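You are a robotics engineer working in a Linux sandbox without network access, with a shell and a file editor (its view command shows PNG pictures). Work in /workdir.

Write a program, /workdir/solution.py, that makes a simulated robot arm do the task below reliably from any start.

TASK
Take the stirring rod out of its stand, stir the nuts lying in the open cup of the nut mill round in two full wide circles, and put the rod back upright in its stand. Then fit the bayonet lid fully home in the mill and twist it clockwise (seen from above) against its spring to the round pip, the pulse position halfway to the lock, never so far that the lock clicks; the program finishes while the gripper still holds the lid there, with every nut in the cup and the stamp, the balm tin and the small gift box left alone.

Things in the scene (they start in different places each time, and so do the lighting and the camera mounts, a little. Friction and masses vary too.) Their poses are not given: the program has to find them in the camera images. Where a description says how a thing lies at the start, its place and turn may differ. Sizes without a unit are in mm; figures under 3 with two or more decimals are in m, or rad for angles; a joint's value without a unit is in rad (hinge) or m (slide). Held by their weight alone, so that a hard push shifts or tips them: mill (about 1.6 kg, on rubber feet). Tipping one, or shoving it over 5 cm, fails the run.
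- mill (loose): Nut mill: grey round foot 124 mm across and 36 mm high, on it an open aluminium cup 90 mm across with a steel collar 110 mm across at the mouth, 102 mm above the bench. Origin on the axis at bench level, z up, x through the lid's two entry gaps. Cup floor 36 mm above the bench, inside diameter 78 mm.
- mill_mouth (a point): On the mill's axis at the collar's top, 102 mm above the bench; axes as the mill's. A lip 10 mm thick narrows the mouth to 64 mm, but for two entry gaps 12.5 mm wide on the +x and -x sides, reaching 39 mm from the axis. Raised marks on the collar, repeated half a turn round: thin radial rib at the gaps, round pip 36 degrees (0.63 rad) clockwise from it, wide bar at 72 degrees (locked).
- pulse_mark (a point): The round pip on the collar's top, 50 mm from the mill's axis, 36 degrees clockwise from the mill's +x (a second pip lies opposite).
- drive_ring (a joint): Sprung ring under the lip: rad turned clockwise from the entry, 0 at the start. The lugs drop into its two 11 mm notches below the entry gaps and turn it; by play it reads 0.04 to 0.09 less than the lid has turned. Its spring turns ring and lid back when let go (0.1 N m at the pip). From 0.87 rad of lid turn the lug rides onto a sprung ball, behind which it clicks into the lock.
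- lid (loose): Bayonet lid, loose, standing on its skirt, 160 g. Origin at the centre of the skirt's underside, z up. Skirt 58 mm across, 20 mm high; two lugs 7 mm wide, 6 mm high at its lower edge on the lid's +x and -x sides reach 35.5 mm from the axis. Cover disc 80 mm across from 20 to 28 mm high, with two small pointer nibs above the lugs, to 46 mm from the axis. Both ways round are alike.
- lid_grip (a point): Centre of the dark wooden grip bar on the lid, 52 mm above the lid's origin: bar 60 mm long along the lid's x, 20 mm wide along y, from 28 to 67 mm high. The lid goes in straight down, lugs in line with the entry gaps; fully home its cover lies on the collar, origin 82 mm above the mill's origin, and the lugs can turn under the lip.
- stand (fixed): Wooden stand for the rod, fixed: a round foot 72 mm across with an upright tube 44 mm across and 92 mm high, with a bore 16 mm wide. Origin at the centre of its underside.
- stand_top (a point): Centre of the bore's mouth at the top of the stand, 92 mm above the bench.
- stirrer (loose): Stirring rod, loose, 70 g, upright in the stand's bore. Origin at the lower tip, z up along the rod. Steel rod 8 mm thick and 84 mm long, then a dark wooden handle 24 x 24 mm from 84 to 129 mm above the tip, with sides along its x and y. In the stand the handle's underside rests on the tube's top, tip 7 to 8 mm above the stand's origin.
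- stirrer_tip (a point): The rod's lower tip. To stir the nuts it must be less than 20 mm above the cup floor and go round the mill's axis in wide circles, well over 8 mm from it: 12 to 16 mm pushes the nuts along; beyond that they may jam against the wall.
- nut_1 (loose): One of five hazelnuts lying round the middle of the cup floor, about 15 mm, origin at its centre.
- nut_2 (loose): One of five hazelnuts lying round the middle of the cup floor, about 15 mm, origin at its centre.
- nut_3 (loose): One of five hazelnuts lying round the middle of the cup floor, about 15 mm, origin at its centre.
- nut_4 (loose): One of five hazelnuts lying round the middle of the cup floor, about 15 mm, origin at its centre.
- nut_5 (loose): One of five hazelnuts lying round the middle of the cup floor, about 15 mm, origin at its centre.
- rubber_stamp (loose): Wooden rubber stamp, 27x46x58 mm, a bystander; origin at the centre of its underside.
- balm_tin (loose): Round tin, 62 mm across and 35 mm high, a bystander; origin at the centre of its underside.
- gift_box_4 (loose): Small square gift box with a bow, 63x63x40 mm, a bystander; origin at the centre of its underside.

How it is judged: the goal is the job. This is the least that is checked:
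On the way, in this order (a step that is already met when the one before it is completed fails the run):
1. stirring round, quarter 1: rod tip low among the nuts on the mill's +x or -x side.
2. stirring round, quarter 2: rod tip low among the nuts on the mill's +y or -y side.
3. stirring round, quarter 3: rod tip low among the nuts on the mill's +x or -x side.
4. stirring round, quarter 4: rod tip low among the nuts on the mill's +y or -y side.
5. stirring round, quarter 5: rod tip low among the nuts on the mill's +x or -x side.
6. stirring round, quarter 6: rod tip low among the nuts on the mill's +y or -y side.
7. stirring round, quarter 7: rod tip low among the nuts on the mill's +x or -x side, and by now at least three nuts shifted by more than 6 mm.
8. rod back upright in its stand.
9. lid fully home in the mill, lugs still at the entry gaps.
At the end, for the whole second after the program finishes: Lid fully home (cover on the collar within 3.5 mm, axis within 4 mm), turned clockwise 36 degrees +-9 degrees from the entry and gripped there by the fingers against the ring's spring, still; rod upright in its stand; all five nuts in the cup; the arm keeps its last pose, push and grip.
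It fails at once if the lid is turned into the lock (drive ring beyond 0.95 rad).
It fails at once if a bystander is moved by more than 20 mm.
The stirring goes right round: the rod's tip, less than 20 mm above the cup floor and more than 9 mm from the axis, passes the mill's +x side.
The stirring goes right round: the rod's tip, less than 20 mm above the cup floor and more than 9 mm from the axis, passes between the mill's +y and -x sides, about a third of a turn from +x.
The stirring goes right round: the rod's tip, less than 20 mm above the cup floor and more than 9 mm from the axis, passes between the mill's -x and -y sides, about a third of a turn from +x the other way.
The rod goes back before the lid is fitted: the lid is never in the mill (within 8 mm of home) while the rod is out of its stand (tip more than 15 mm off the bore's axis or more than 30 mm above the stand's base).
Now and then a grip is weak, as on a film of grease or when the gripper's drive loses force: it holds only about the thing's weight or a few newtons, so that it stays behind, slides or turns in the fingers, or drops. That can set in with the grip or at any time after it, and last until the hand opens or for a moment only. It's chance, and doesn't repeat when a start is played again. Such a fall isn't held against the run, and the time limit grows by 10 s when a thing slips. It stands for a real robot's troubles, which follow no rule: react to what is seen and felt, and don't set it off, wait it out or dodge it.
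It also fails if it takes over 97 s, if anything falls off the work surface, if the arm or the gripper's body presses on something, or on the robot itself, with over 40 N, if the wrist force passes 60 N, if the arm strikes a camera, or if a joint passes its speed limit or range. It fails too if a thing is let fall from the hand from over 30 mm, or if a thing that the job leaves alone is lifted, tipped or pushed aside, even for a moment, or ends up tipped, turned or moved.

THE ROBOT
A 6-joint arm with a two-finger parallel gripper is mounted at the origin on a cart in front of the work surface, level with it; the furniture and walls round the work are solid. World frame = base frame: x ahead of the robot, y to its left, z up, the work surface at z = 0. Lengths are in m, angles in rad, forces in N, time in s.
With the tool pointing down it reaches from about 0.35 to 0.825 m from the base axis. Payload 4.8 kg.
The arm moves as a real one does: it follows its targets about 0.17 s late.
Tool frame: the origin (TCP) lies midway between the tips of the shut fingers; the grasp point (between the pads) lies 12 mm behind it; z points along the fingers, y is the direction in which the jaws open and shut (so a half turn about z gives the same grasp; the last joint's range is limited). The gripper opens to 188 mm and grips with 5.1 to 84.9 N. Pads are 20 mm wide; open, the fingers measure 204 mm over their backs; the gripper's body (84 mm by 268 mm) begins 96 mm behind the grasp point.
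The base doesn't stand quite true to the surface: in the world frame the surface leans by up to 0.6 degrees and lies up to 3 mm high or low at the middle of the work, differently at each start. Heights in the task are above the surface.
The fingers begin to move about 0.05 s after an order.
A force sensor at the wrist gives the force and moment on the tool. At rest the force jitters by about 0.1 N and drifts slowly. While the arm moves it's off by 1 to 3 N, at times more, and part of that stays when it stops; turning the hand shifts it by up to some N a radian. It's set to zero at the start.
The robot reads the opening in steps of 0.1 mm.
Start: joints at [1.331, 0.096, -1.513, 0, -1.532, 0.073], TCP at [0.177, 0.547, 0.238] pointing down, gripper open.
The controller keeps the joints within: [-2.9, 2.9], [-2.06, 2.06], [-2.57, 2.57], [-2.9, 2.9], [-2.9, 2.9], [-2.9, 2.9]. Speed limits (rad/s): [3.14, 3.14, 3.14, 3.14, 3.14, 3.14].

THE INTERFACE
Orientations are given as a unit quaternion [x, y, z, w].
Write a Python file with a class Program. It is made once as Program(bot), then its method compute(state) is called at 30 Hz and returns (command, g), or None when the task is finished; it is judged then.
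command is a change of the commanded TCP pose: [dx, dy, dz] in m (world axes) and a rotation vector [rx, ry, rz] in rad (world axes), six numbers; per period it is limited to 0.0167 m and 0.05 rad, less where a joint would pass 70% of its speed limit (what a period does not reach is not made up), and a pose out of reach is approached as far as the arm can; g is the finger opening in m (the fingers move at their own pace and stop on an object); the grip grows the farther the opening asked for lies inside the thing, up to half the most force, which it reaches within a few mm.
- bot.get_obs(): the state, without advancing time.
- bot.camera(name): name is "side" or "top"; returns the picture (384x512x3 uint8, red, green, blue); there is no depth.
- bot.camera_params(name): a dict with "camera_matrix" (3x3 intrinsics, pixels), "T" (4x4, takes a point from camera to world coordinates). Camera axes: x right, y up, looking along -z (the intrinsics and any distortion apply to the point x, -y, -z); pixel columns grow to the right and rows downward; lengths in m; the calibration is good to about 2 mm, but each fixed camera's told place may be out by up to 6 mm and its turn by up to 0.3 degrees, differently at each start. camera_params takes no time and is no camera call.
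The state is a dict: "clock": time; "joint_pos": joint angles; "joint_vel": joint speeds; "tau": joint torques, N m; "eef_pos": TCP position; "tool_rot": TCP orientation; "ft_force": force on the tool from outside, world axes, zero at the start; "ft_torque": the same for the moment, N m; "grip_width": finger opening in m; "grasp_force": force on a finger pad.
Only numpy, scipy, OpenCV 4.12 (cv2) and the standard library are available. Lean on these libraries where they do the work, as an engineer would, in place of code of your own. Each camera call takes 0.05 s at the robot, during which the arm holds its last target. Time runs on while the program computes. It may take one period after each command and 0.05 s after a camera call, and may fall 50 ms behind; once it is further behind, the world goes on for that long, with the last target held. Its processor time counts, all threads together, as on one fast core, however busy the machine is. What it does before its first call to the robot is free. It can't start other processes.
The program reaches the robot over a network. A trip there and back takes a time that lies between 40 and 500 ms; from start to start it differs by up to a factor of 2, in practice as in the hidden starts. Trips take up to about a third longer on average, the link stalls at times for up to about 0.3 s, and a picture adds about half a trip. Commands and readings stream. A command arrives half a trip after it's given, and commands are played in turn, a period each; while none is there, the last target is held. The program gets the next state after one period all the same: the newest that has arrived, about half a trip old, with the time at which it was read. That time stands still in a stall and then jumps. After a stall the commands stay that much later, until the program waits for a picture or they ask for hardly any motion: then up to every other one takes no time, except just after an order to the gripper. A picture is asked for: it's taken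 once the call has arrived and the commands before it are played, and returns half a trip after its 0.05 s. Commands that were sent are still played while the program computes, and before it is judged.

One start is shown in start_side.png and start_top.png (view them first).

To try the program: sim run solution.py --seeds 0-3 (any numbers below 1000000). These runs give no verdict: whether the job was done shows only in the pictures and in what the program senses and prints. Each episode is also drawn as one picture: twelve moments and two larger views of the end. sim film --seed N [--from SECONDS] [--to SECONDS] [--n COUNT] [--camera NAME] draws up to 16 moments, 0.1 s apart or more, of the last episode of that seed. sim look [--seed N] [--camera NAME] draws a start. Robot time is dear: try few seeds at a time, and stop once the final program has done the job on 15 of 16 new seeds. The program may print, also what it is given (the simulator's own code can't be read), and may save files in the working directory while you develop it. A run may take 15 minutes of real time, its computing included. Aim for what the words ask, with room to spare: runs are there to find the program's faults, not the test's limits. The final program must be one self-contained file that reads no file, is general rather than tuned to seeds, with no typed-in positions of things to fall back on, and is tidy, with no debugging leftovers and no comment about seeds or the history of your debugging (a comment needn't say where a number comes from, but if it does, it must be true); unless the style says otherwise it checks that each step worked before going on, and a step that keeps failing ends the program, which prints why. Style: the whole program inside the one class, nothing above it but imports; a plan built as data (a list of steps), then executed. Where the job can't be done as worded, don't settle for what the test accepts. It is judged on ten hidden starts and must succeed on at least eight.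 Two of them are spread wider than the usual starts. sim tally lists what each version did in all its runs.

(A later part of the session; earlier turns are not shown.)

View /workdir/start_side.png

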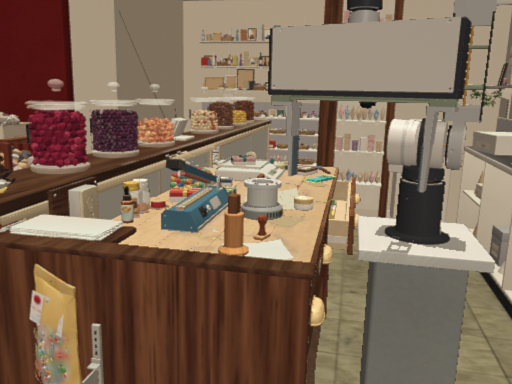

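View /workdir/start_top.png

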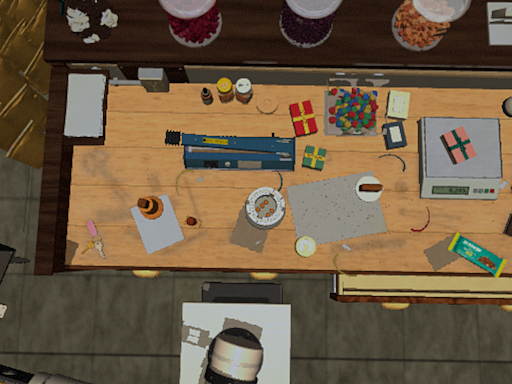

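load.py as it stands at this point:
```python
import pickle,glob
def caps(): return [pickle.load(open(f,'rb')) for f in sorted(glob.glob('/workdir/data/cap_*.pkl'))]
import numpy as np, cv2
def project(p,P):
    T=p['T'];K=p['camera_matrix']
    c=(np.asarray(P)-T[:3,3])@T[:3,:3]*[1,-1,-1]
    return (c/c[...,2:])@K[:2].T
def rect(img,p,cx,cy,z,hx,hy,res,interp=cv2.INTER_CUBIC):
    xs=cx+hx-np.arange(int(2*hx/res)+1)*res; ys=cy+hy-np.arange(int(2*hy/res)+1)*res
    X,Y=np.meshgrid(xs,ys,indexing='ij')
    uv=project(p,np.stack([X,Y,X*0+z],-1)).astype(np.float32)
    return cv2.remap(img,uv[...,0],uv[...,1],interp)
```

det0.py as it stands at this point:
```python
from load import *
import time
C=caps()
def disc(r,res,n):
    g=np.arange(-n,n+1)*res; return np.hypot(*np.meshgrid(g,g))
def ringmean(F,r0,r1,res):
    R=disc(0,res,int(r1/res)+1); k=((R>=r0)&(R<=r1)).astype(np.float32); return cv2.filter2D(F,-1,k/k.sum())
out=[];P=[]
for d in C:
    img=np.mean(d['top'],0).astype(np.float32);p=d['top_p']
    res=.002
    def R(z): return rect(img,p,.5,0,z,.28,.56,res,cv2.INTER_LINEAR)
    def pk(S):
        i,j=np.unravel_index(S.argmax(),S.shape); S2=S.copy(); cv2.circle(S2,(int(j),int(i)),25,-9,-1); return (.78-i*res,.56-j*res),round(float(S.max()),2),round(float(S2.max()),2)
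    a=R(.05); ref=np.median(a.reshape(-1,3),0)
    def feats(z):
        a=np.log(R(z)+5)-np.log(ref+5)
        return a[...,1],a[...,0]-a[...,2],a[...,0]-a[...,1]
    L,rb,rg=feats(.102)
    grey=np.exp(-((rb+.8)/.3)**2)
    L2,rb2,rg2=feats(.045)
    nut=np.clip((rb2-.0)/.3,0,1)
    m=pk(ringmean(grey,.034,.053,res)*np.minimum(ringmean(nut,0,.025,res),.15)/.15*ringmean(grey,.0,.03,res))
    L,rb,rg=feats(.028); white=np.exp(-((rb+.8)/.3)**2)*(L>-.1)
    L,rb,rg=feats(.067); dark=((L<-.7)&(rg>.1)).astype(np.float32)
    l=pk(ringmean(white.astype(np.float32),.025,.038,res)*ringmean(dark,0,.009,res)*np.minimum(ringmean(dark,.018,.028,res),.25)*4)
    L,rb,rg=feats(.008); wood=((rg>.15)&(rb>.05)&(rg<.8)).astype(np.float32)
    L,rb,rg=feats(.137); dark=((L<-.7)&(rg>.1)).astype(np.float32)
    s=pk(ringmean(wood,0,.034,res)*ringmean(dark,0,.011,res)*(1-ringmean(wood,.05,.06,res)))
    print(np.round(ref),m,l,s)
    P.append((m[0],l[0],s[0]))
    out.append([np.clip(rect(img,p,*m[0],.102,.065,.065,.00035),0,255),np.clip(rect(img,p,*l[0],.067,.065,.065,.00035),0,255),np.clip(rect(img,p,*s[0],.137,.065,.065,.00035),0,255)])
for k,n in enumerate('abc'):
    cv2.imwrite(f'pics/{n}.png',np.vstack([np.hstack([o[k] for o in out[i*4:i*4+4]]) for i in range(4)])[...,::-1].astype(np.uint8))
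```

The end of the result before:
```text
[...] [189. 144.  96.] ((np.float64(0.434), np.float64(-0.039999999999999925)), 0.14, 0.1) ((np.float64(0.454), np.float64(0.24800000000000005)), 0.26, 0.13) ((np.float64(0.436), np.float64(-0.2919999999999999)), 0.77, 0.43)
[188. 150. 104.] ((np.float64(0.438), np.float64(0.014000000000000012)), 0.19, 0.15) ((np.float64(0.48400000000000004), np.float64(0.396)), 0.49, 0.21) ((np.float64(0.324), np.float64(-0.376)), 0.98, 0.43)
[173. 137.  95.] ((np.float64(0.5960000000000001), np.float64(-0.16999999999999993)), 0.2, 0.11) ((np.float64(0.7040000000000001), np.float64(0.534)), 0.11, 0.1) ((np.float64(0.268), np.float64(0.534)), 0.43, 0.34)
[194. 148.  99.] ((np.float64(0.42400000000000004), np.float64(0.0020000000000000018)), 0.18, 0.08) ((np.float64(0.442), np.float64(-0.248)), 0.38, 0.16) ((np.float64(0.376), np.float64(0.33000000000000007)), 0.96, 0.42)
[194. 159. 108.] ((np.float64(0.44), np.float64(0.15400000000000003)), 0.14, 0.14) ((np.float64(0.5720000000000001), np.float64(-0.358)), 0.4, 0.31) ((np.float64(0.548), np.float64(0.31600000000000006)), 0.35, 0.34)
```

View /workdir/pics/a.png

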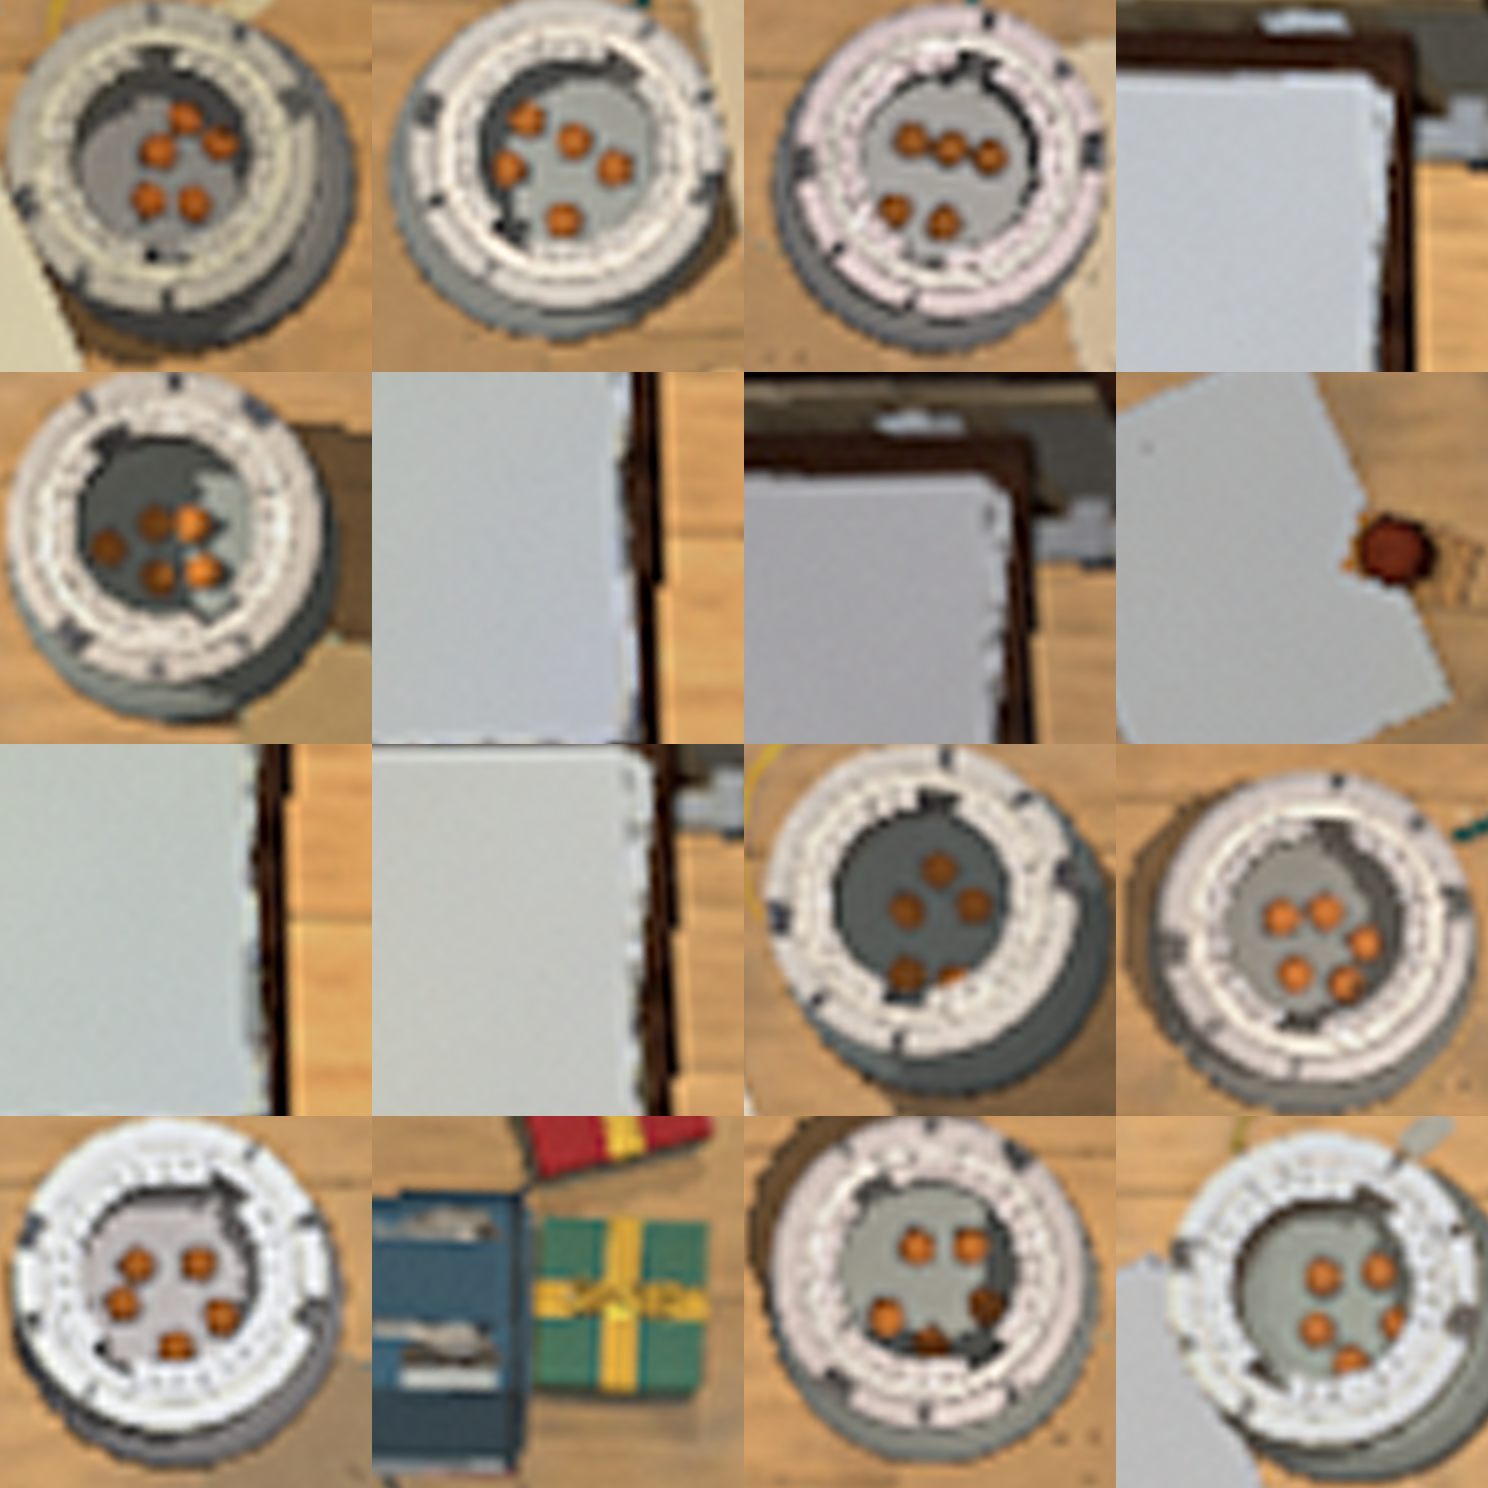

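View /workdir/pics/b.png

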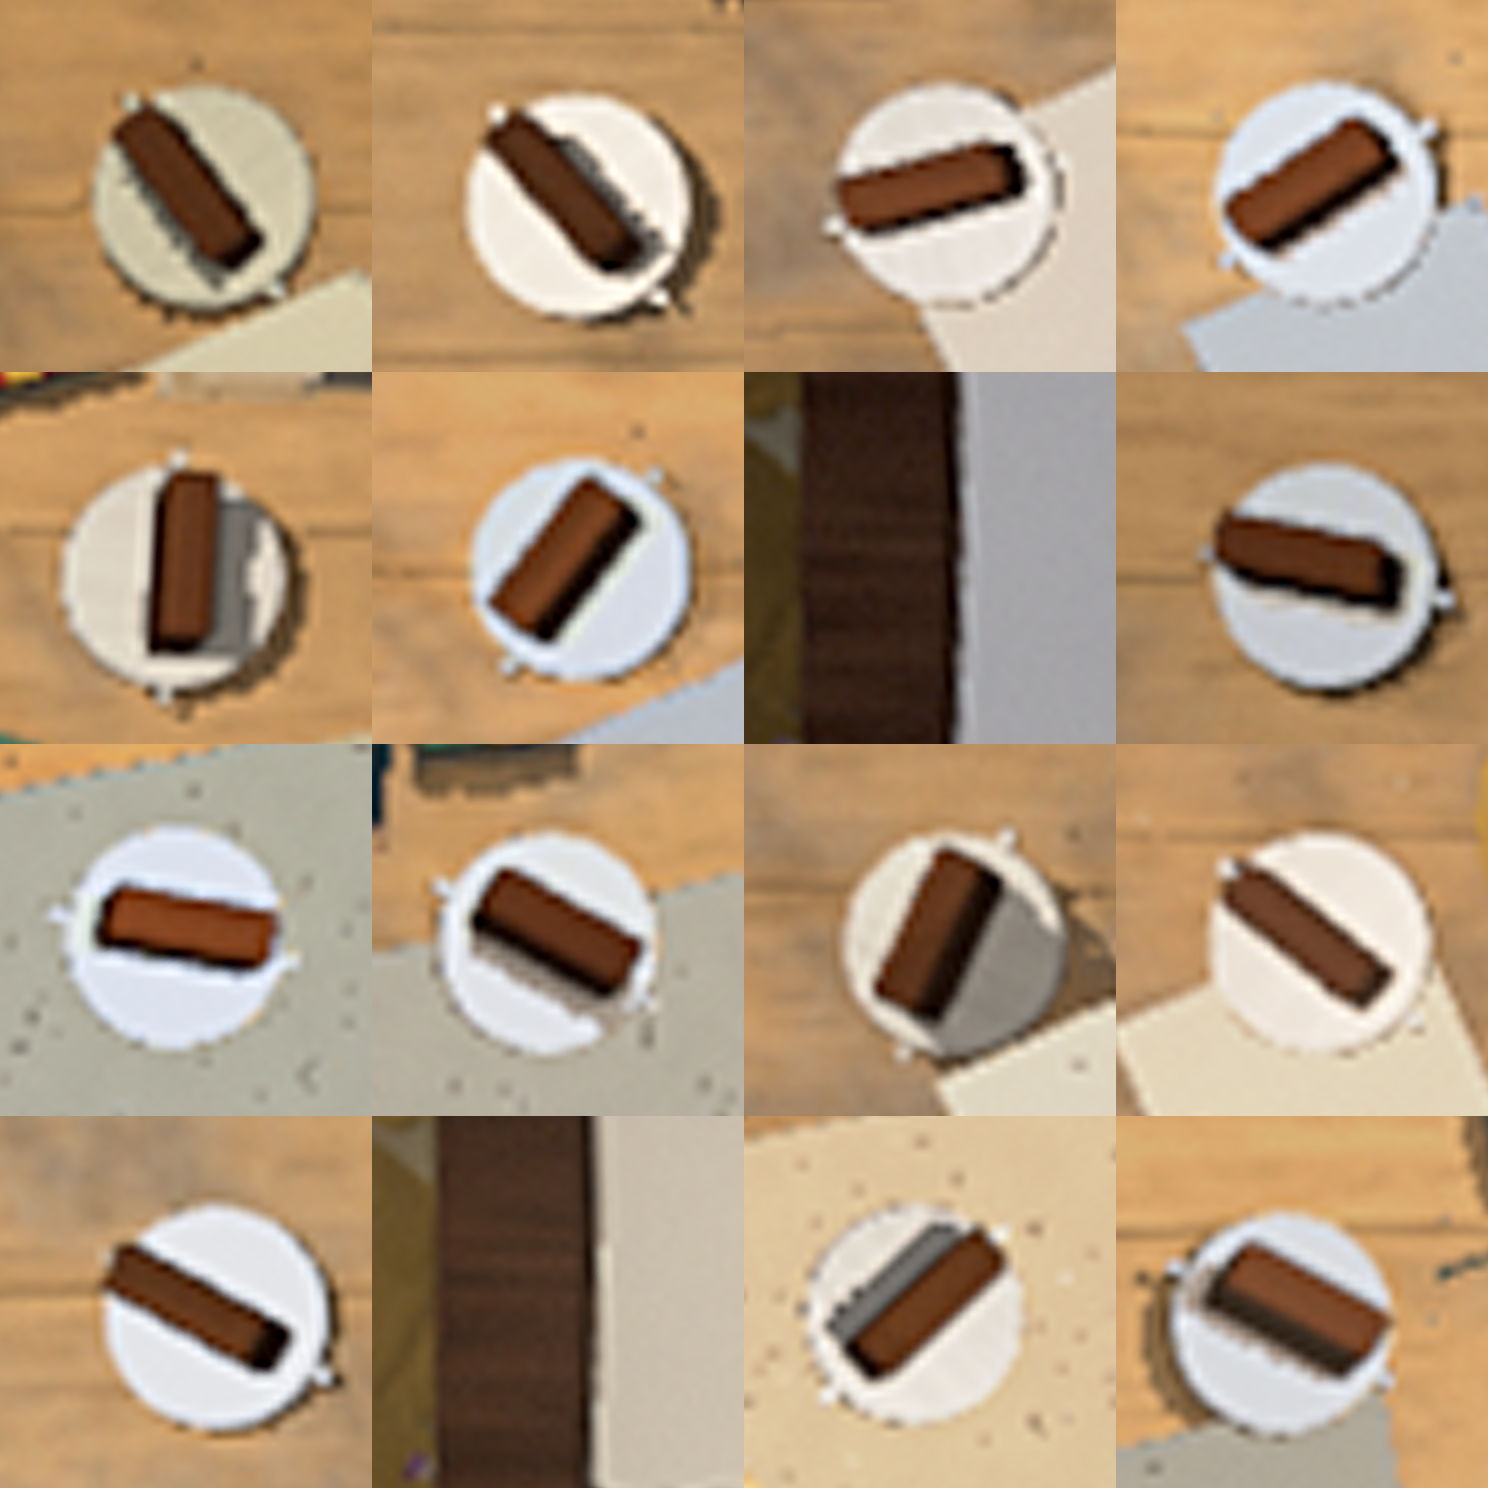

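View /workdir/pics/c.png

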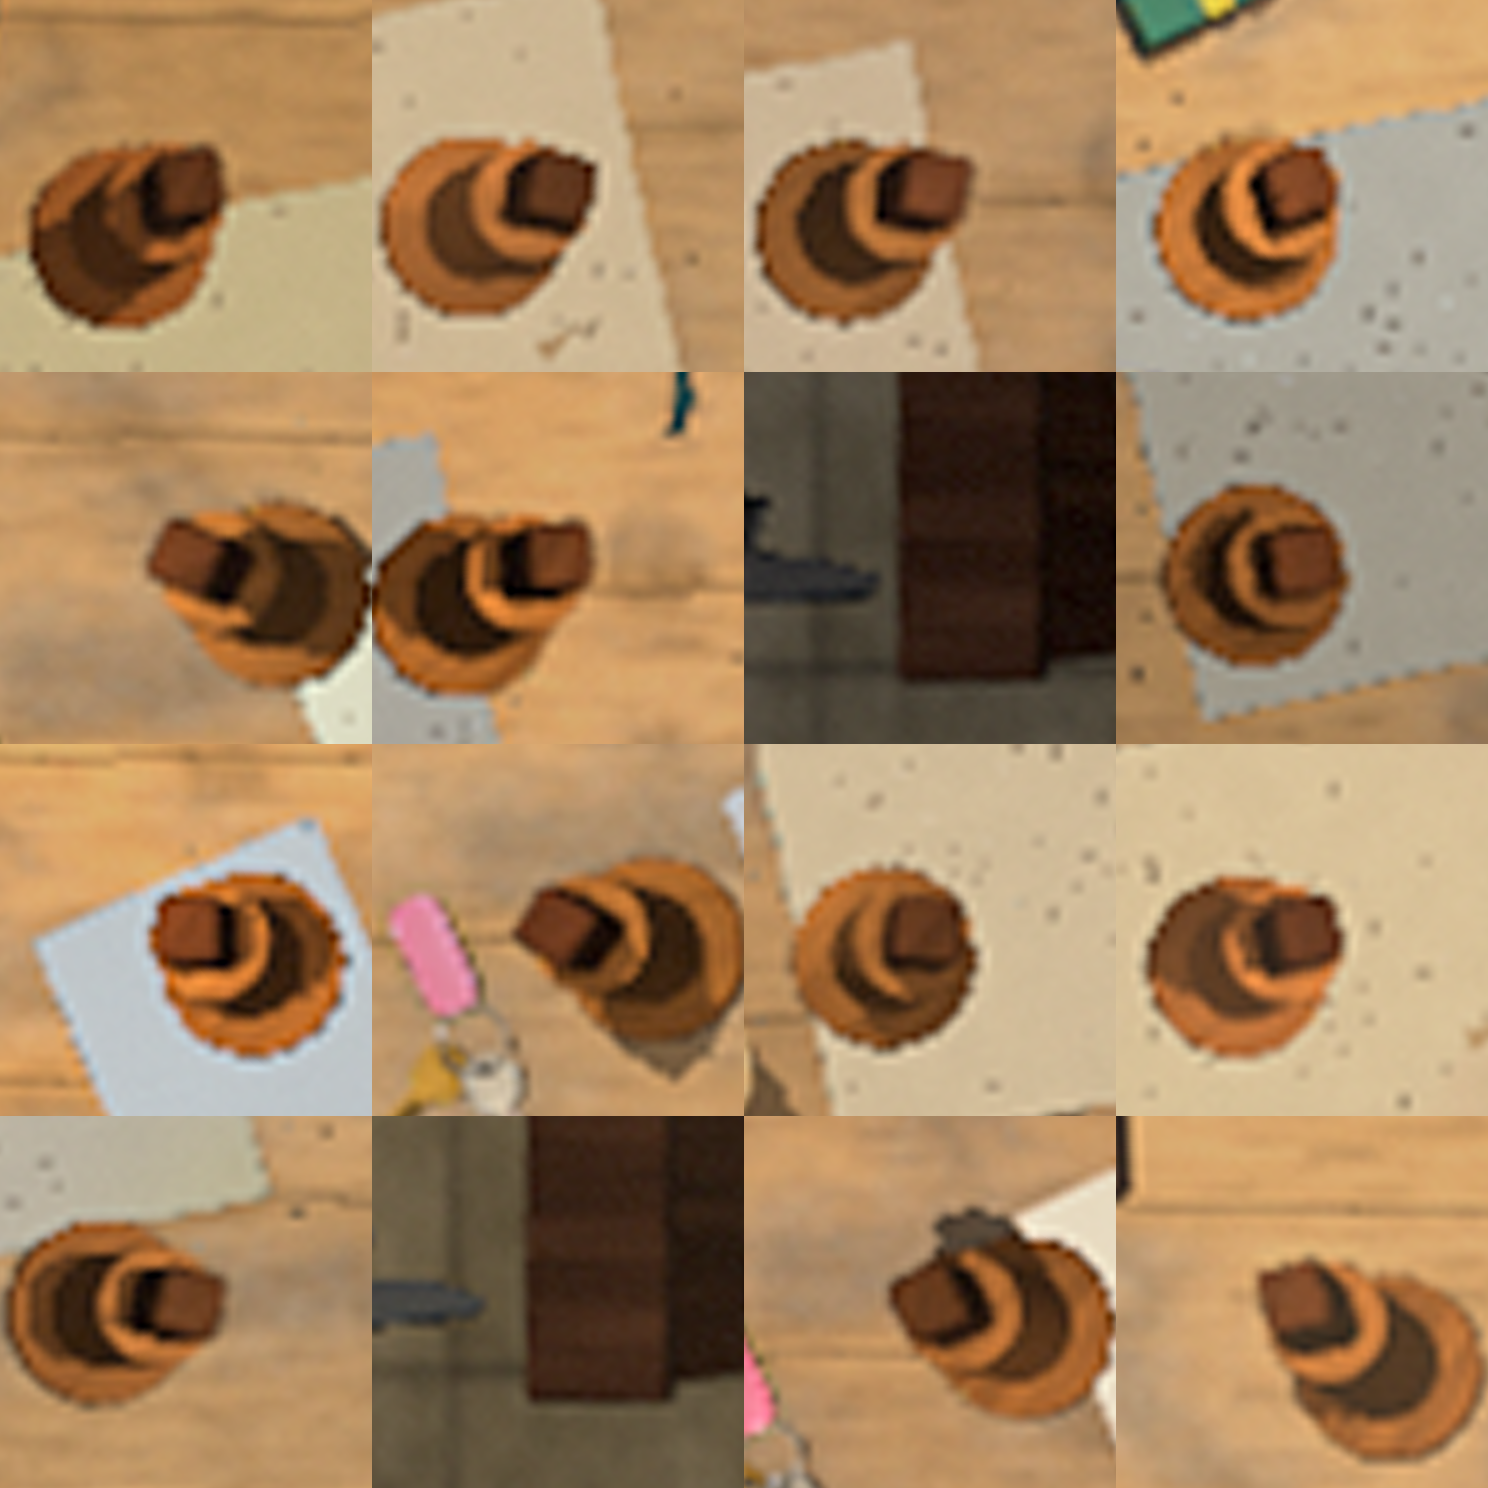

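```bash
cd /workdir; cat > vis.py <<'E'
import numpy as np, cv2
from scipy.optimize import minimize
class Vision:
    CELL=0.002
    AREA=((0.24,0.76),(-0.56,0.56))
    def project(self, cam, points):
        T=cam['T']
        c=(points-T[:3,3])@T[:3,:3]*[1,-1,-1]
        return (c/c[...,2:])@cam['camera_matrix'][:2].T
    def sample(self, view, points):
        image,cam=view
        uv=self.project(cam,points).astype(np.float32).reshape(-1,points.shape[-2],2)
        return cv2.remap(image,uv,None,cv2.INTER_LINEAR,borderMode=cv2.BORDER_REPLICATE).reshape(*points.shape[:-1],-1)
    def grid(self,z):
        (x0,x1),(y0,y1)=self.AREA
        x,y=np.meshgrid(np.arange(x0,x1,self.CELL),np.arange(y0,y1,self.CELL),indexing='ij')
        return np.stack([x,y,np.full_like(x,z)],-1)
    def offsets(self,r):
        n=int(r/self.CELL)+2
        g=np.arange(-n,n+1)*self.CELL
        return g[:,None]+1j*g[None,:]
    def ring_mean(self,field,r0,r1):
        r=np.abs(self.offsets(r1)); k=((r>=r0)&(r<=r1)).astype(np.float32)
        return cv2.filter2D(field.astype(np.float32),-1,k/k.sum())
    def circle_score(self,plan,radius):
        gx=cv2.Sobel(plan,-1,0,1,scale=1/8); gy=cv2.Sobel(plan,-1,1,0,scale=1/8)
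        energy=(gx*gx+gy*gy).sum(-1)+0.03**2
        o=self.offsets(radius+self.CELL)
        k=np.exp(-((np.abs(o)-radius)/self.CELL)**2); k=k/k.sum()*np.exp(2j*np.angle(o))
        return np.maximum(cv2.filter2D((gx*gx-gy*gy).sum(-1)/energy,-1,k.real)+cv2.filter2D(2*(gx*gy).sum(-1)/energy,-1,k.imag),0)
    def plan(self,view,z): return self.sample(view,self.grid(z))
    def scores(self,view):
        bench=np.median(self.plan(view,0).reshape(-1,3),0)
        def tones(z):
            p=self.plan(view,z)-bench
            grey=np.clip((p[...,2]-p[...,0])/.3,0,1)
            dark=np.clip(-p[...,1]/.6,0,1)*np.clip((p[...,0]-p[...,1])/.1,0,1)
            return p,grey,dark
        p,grey,_=tones(.102)
        mill=self.circle_score(p,.055)*self.circle_score(p,.032)*self.ring_mean(grey*(p[...,1]>-.3),.035,.052)
        p,grey,_=tones(.028); _,_,dark=tones(.067)
        lid=self.circle_score(p,.040)*self.ring_mean(grey,.028,.037)*self.ring_mean(dark,0,.008)
        p,grey,_=tones(.010); q,_,_=tones(.092);_,_,dark=tones(.137)
        stand=self.circle_score(p,.036)*self.circle_score(q,.022)*self.ring_mean(dark,0,.010)*self.ring_mean(1-grey,0,.033)
        return mill,lid,stand
    def circle(self,r,z,n=72):
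        d=np.exp(2j*np.pi*np.arange(n)/n)
        return np.stack([r*d,d,z+0*d],-1)
    def rectangle(self,a,b,z):
        rows=[]
        for d,h,l in ((1,a,b),(1j,b,a),(-1,a,b),(-1j,b,a)):
            rows+=[(d*(h+1j*s)/2,d,z) for s in np.arange(-l+.006,l-.005,.004)]
        return np.array(rows)
    def place(self,flat,z,poses):
        poses=np.atleast_2d(poses)
        w=poses[:,:1]+1j*poses[:,1:2]+flat*np.exp(1j*poses[:,2:3])
        return np.stack([w.real,w.imag,np.broadcast_to(z,w.shape)],-1)
    def edge_score(self,view,outline,poses):
        at,normal,z=outline.T
        a,b=(self.sample(view,self.place(at+s*normal,z.real,poses)) for s in (.0017,-.0017))
        return np.sqrt(np.linalg.norm(np.exp(a/2)-np.exp(b/2),axis=-1)).mean(1)
    def polish(self,score,pose,steps=(.001,.001,.03)):
        steps=np.array(steps)
        r=minimize(lambda u:-score(pose+u*steps)[0],np.zeros(3),method='Nelder-Mead',options=dict(initial_simplex=np.vstack([np.zeros(3),np.eye(3)]),xatol=.03,fatol=1e-3))
        return pose+r.x*steps
    def search(self,score,xy,reach,yaws):
        g=np.arange(-reach,reach+1e-6,.001)
        poses=np.stack(np.meshgrid(xy[0]+g,xy[1]+g,yaws),-1).reshape(-1,3)
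        return self.polish(score,poses[score(poses).argmax()])
    def peak(self,S):
        i=np.unravel_index(S.argmax(),S.shape)
        S2=S.copy(); cv2.circle(S2,(int(i[1]),int(i[0])),20,0,-1)
        return self.grid(0)[i][:2],S.max(),S2.max()
    def fit_mill(self,view,xy):
        rims=np.vstack([self.circle(.055,.102,96),self.circle(.032,.102,48)])
        pose=self.search(lambda p:self.edge_score(view,rims,p),xy,.003,[0])
        # marks
        yaws=np.radians(np.arange(0,360,.5))
        def ring(radii):
            pts=self.place(np.array(radii)+0j,.103,np.c_[np.tile(pose[:2],(len(yaws),1)),yaws])
            v=np.exp(self.sample(view,pts)).mean((1,2)); return 1-v/np.median(v)
        marks=ring([.048,.050,.052]); gaps=ring([.0345,.036,.037])
        def bump(c,w): 
            d=(yaws-c+np.pi/2)%np.pi-np.pi/2
            return np.exp(-(d/w)**2)
        def corr(a,b): return np.fft.irfft(np.fft.rfft(a)*np.conj(np.fft.rfft(b)))
        m=corr(marks,bump(0,.05)+bump(-.628,.06)+bump(-1.257,.09)); g=corr(gaps,bump(0,.15))
        pose[2]=yaws[(m+.3*g).argmax()]
        f=lambda a:np.degrees((yaws[a.argmax()]+np.pi/2)%np.pi-np.pi/2)
        self.dbg=[f(m),f(g)]+[f(corr(marks,bump(c,.06))*(np.abs((yaws-pose[2]+np.pi/2)%np.pi-np.pi/2)<.2)) for c in (0,-.628,-1.257)]
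        return pose
    def fit_lid(self,view,xy):
        disc=self.circle(.04,.028)
        pose=self.search(lambda p:self.edge_score(view,disc,p),xy,.003,[0])
        both=np.vstack([disc,self.rectangle(.06,.02,.067)])
        self.dbg=pose.copy()
        return self.search(lambda p:self.edge_score(view,both,p),pose,.001,np.arange(0,np.pi,.05))
    def fit_stand(self,view,xy):
        o=np.vstack([self.circle(.036,.010),self.circle(.022,.092,48)])
        pose=self.search(lambda p:self.edge_score(view,o,p),xy,.003,[0])
        top=self.rectangle(.024,.024,.137)
        return pose,self.search(lambda p:self.edge_score(view,top,p),pose,.003,np.arange(0,np.pi/2,.08))
E
cat > det1.py <<'E'
from load import *
from vis import *
import time
V=Vision();out=[]
np.set_printoptions(precision=4,suppress=True)
for d in caps():
    t=time.process_time()
    img=np.mean(d['top'],0).astype(np.float32);p=d['top_p'];view=(np.log(img+10),p)
    pk=[V.peak(S) for S in V.scores(view)]
    t1=time.process_time()
    m=V.fit_mill(view,pk[0][0]);md=V.dbg;l=V.fit_lid(view,pk[1][0]);ld=V.dbg;s,h=V.fit_stand(view,pk[2][0])
    print(np.round([k[1:] for k in pk],3).tolist(),np.round(md,1),(l-ld)[:2]*1e3,(h-s)[:2]*1e3,round(t1-t,2),round(time.process_time()-t1,2))
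    row=[]
    for pose,z,o in ((m,.102,np.vstack([V.circle(.055,.102),V.circle(.032,.102)]+[[[r*np.exp(1j*a),0,.102]] for r in (.046,.05) for a in (0,-.628,-1.257,np.pi,np.pi-.628,np.pi-1.257)])),(l,.067,np.vstack([V.circle(.04,.028),V.rectangle(.06,.02,.067)])),(s,.137,np.vstack([V.circle(.036,.010),V.circle(.022,.092,48)]))):
        c=project(p,np.r_[pose[:2],z*.6]); k=7
        M=np.array([[k,0,170-k*c[0]],[0,k,170-k*c[1]]]); im=cv2.warpAffine(img,M,(340,340),flags=cv2.INTER_CUBIC).clip(0,255).astype(np.uint8)
        pts=V.place(o[:,0],o[:,2].real,pose)[0]
        if z==.137:
            o=V.rectangle(.024,.024,.137);pts=np.vstack([pts,V.place(o[:,0],o[:,2].real,h)[0]])
        for u in (project(p,pts)-c)*k+170: cv2.circle(im,(int(round(u[0])),int(round(u[1]))),1,(0,255,0),-1)
        row.append(im)
    out.append(row)
for k,n in enumerate('abc'):
    cv2.imwrite(f'pics/{n}.png',np.vstack([np.hstack([o[k] for o in out[i*4:i*4+4]]) for i in range(4)])[...,::-1])
E
python3 det1.py
```

View /workdir/pics/a.png

View /workdir/pics/b.png

View /workdir/pics/c.png

```text
[[0.4659999907016754, 0.0989999994635582], [0.7329999804496765, 0.24300000071525574], [0.4090000092983246, 0.054999999701976776]] [ 3.  -0.5  3.   3.   3. ] [ 0.3904 -1.2592] [0.0186 1.0034] 0.2 0.04
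[[0.4740000069141388, 0.06400000303983688], [0.753000020980835, 0.24500000476837158], [0.4300000071525574, 0.06599999964237213]] [-33.  -34.5 -33.5 -33.  -33.5] [ 0.326  -0.7641] [0.1392 1.1333] 0.2 0.04
[[0.367000013589859, 0.05000000074505806], [0.5799999833106995, 0.24500000476837158], [0.36500000953674316, 0.04699999839067459]] [-15.5 -13.  -15.5 -15.5 -14.5] [-0.4868 -0.4322] [-0.8848  1.0422] 0.2 0.04
[[0.5080000162124634, 0.06400000303983688], [0.640999972820282, 0.257999986410141], [0.5379999876022339, 0.08699999749660492]] [-29.  -30.5 -29.  -29.  -29.5] [-0.4983 -1.1891] [-1.525  0.646] 0.19 0.03
[[0.5509999990463257, 0.09000000357627869], [0.699999988079071, 0.3059999942779541], [0.296999990940094, 0.0560000017285347]] [33.  32.5 33.  32.5 33.5] [-0.1702  0.2513] [-1.2931 -0.8003] 0.19 0.03
[[0.5720000267028809, 0.06599999964237213], [0.7910000085830688, 0.25600001215934753], [0.38199999928474426, 0.061000000685453415]] [29.5 30.  29.5 29.5 30.5] [-0.696  -0.9279] [-2.3378  0.713 ] 0.19 0.03
[[0.4819999933242798, 0.04699999839067459], [0.7009999752044678, 0.24300000071525574], [0.5609999895095825, 0.06499999761581421]] [-8.5 -8.  -8.5 -8.5 -9. ] [-1.4116  0.1684] [-1.0623 -0.4786] 0.18 0.04
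[[0.5249999761581421, 0.061000000685453415], [0.7710000276565552, 0.27000001072883606], [0.6010000109672546, 0.04399999976158142]] [-19.  -20.5 -19.  -19.  -19. ] [-0.1942 -0.3316] [-0.968  -1.8329] 0.2 0.04
[[0.4860000014305115, 0.0689999982714653], [0.7009999752044678, 0.2680000066757202], [0.503000020980835, 0.04100000113248825]] [14.5 14.5 14.5 14.5 14. ] [-0.7269  1.5941] [-1.4488 -0.4699] 0.19 0.04
[[0.5789999961853027, 0.050999999046325684], [0.6819999814033508, 0.22100000083446503], [0.40700000524520874, 0.0729999989271164]] [19.  21.  19.  19.  19.5] [-0.656   0.5924] [ 1.3462 -1.2661] 0.19 0.03
[[0.5659999847412109, 0.06700000166893005], [0.7089999914169312, 0.23199999332427979], [0.47099998593330383, 0.04399999976158142]] [ -9.5 -10.5  -9.5  -9.5  -9. ] [-0.0514 -0.5381] [1.4764 0.7621] 0.21 0.04
[[0.5139999985694885, 0.07400000095367432], [0.6499999761581421, 0.2199999988079071], [0.4830000102519989, 0.057999998331069946]] [-8.5 -9.  -8.5 -9.  -8. ] [ 0.0411 -0.457 ] [-0.2258  0.4095] 0.18 0.04
[[0.5189999938011169, 0.07599999755620956], [0.7519999742507935, 0.22499999403953552], [0.4580000042915344, 0.04699999839067459]] [-34.  -36.  -34.  -34.  -34.5] [ 0.0166 -0.5353] [-1.8207  0.7779] 0.19 0.04
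[[0.5360000133514404, 0.06599999964237213], [0.6480000019073486, 0.23199999332427979], [0.41499999165534973, 0.05900000035762787]] [10.5 11.5 10.5 11.  10.5] [-0.4628  0.5254] [ 0.9548 -1.6561] 0.19 0.04
[[0.5049999952316284, 0.06499999761581421], [0.5609999895095825, 0.2160000056028366], [0.41200000047683716, 0.07400000095367432]] [34.5 35.  34.5 34.5 33.5] [0.1274 0.2181] [-0.5015 -0.2432] 0.2 0.04
[[0.4300000071525574, 0.08900000154972076], [0.6880000233650208, 0.23000000417232513], [0.4180000126361847, 0.06400000303983688]] [-31.5 -32.5 -31.5 -31.5 -31. ] [-0.4463  0.3355] [ 0.0658 -2.0247] 0.19 0.04
```

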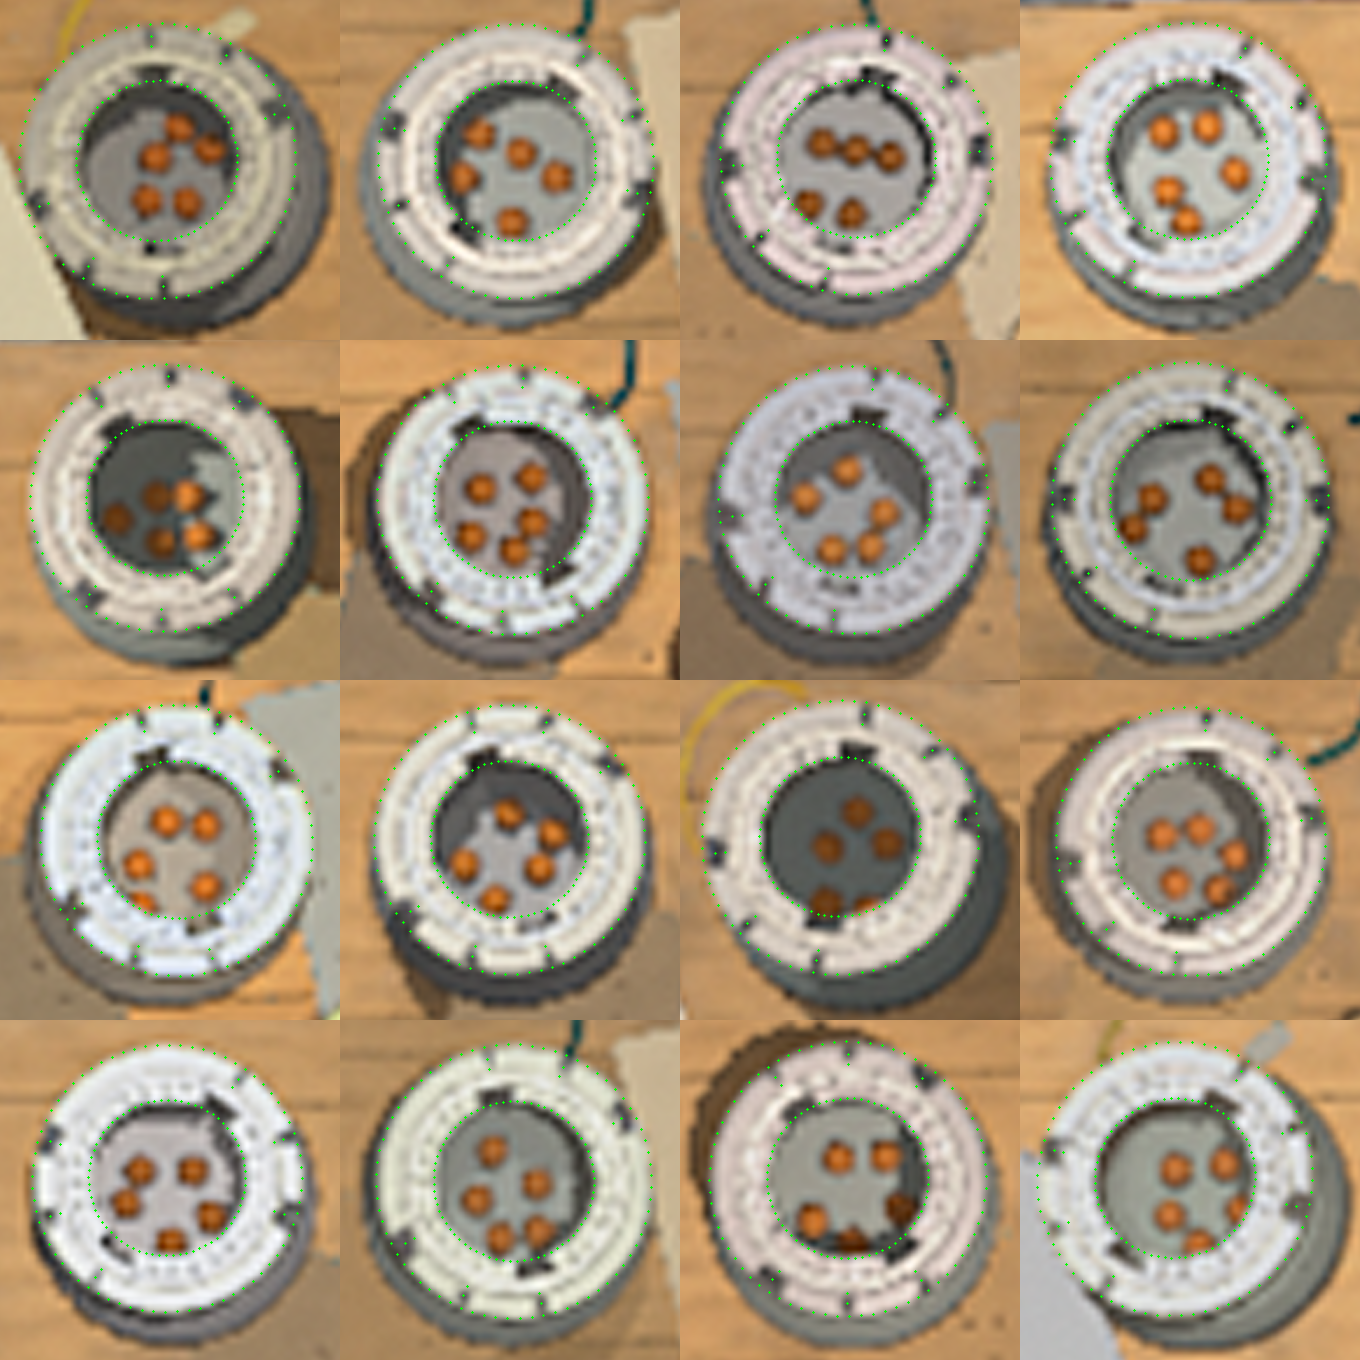

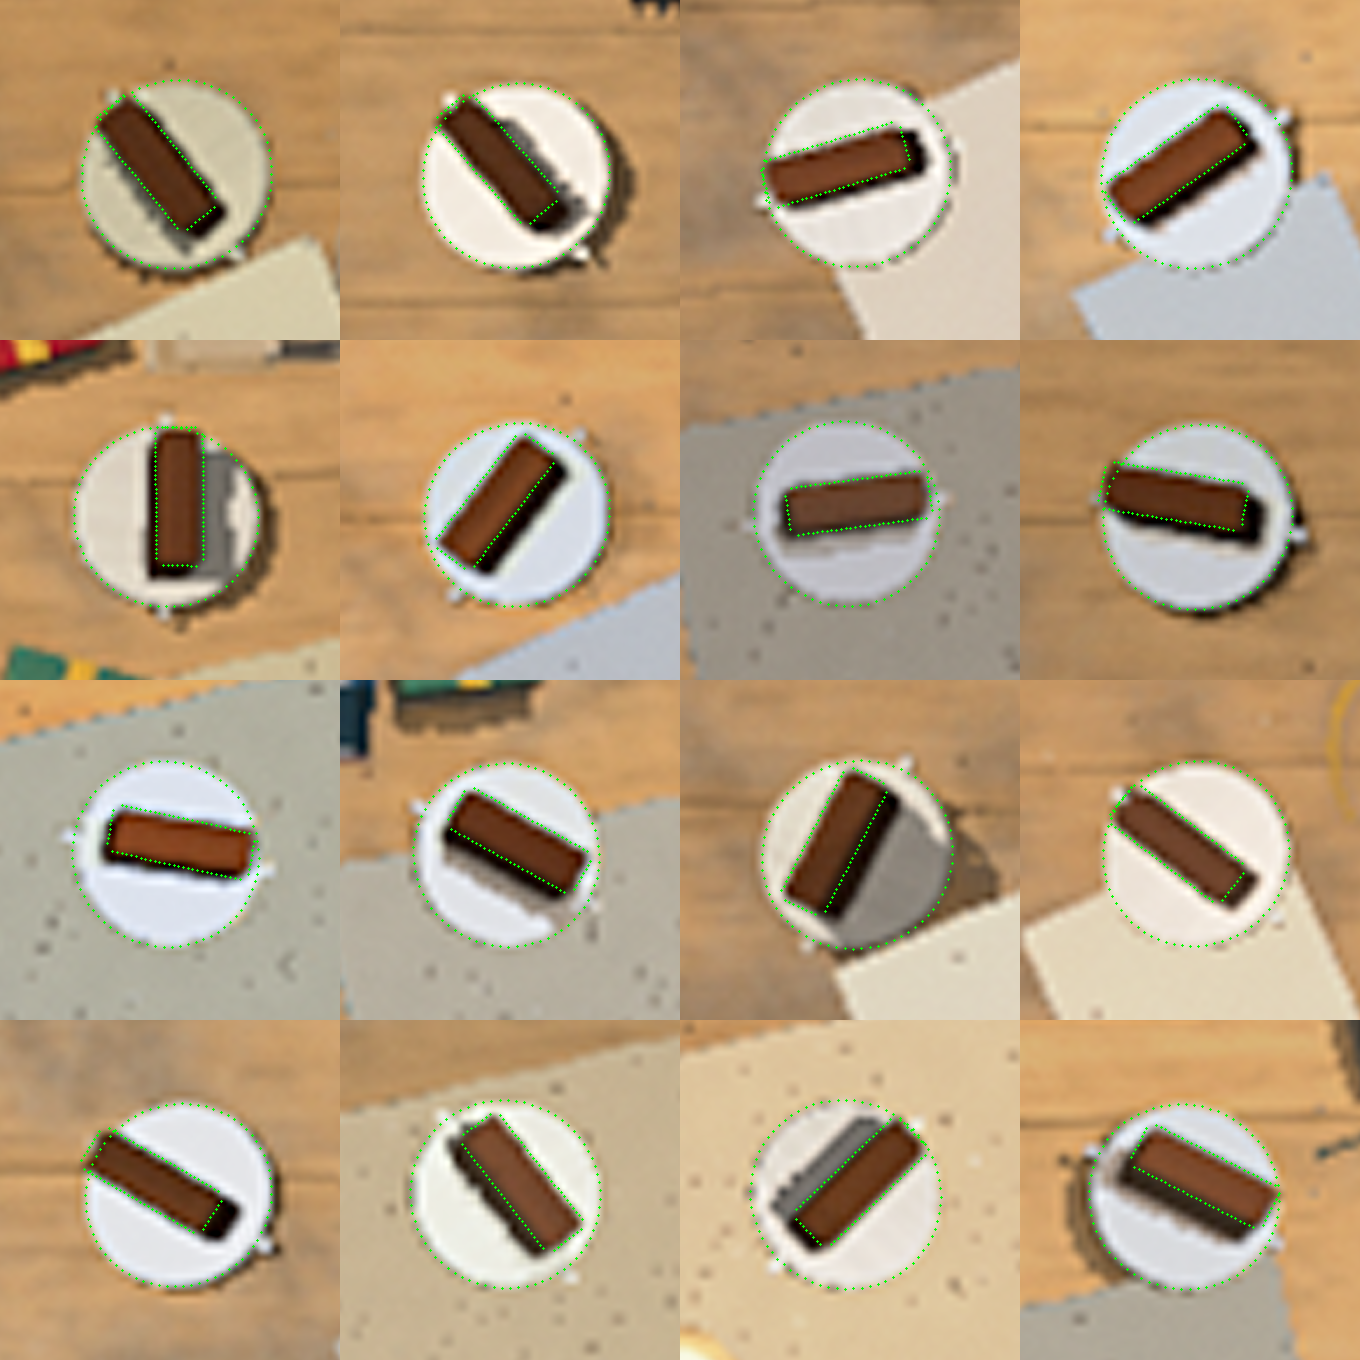

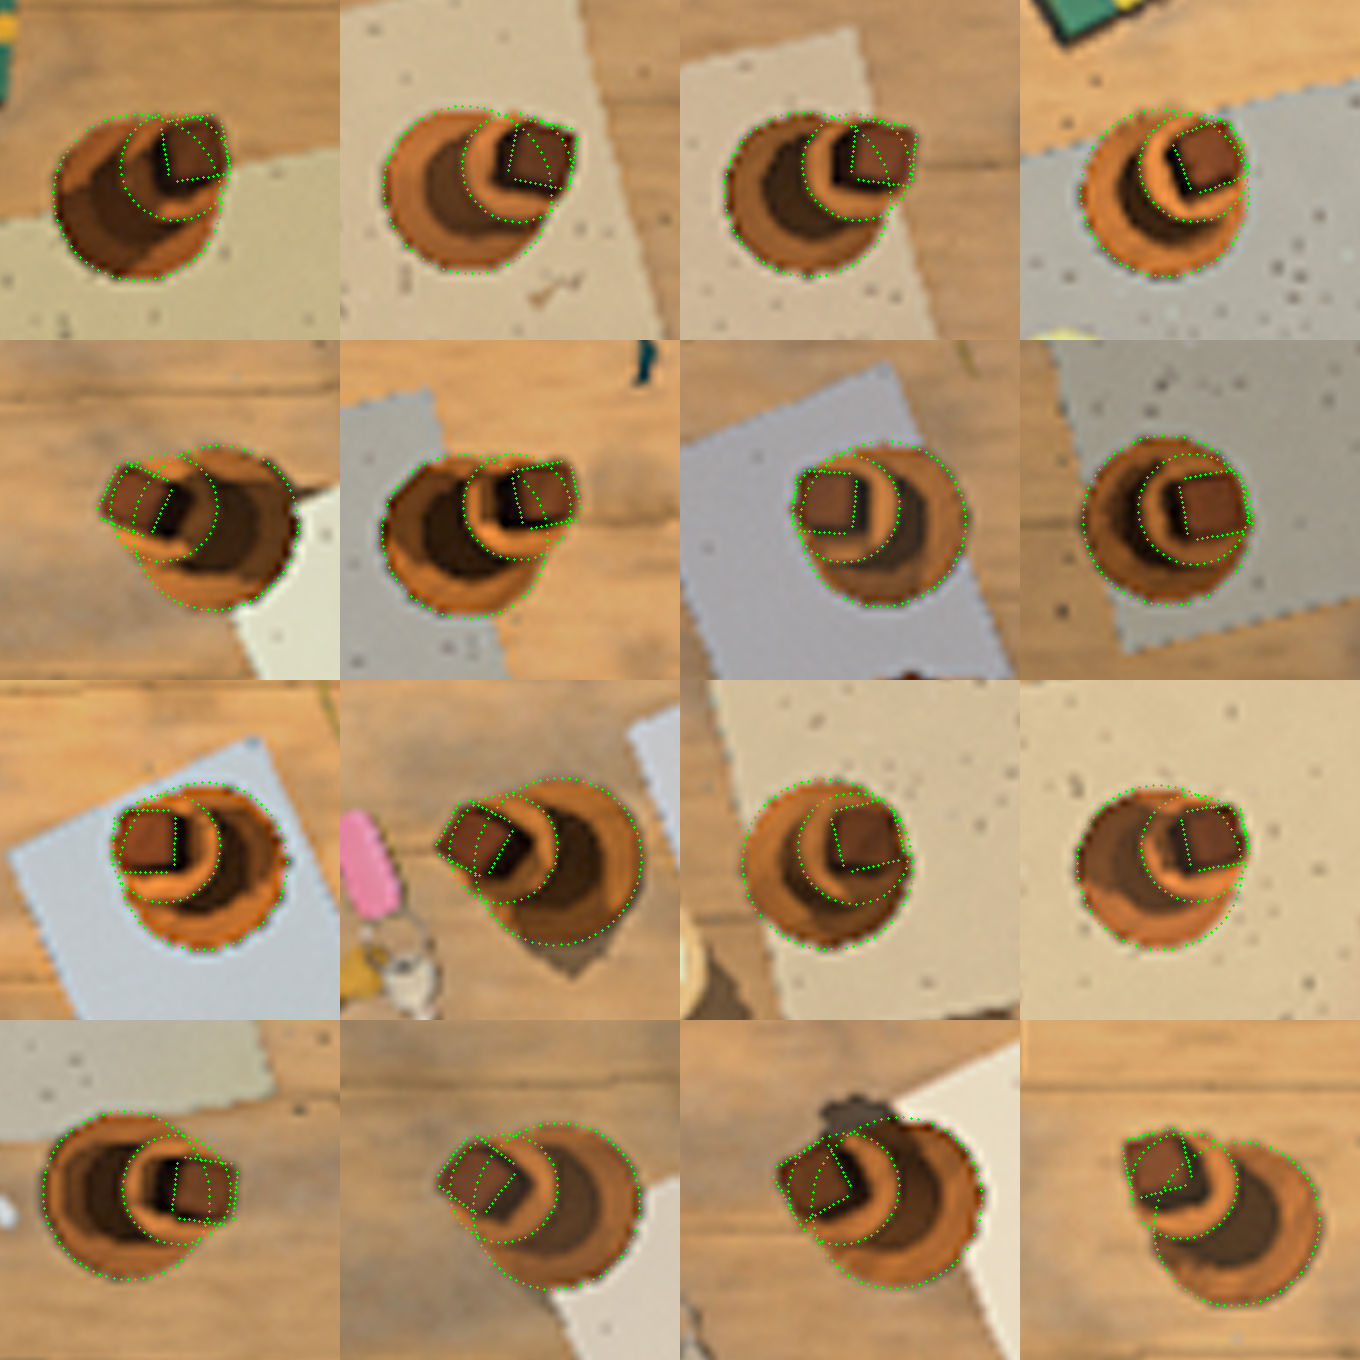

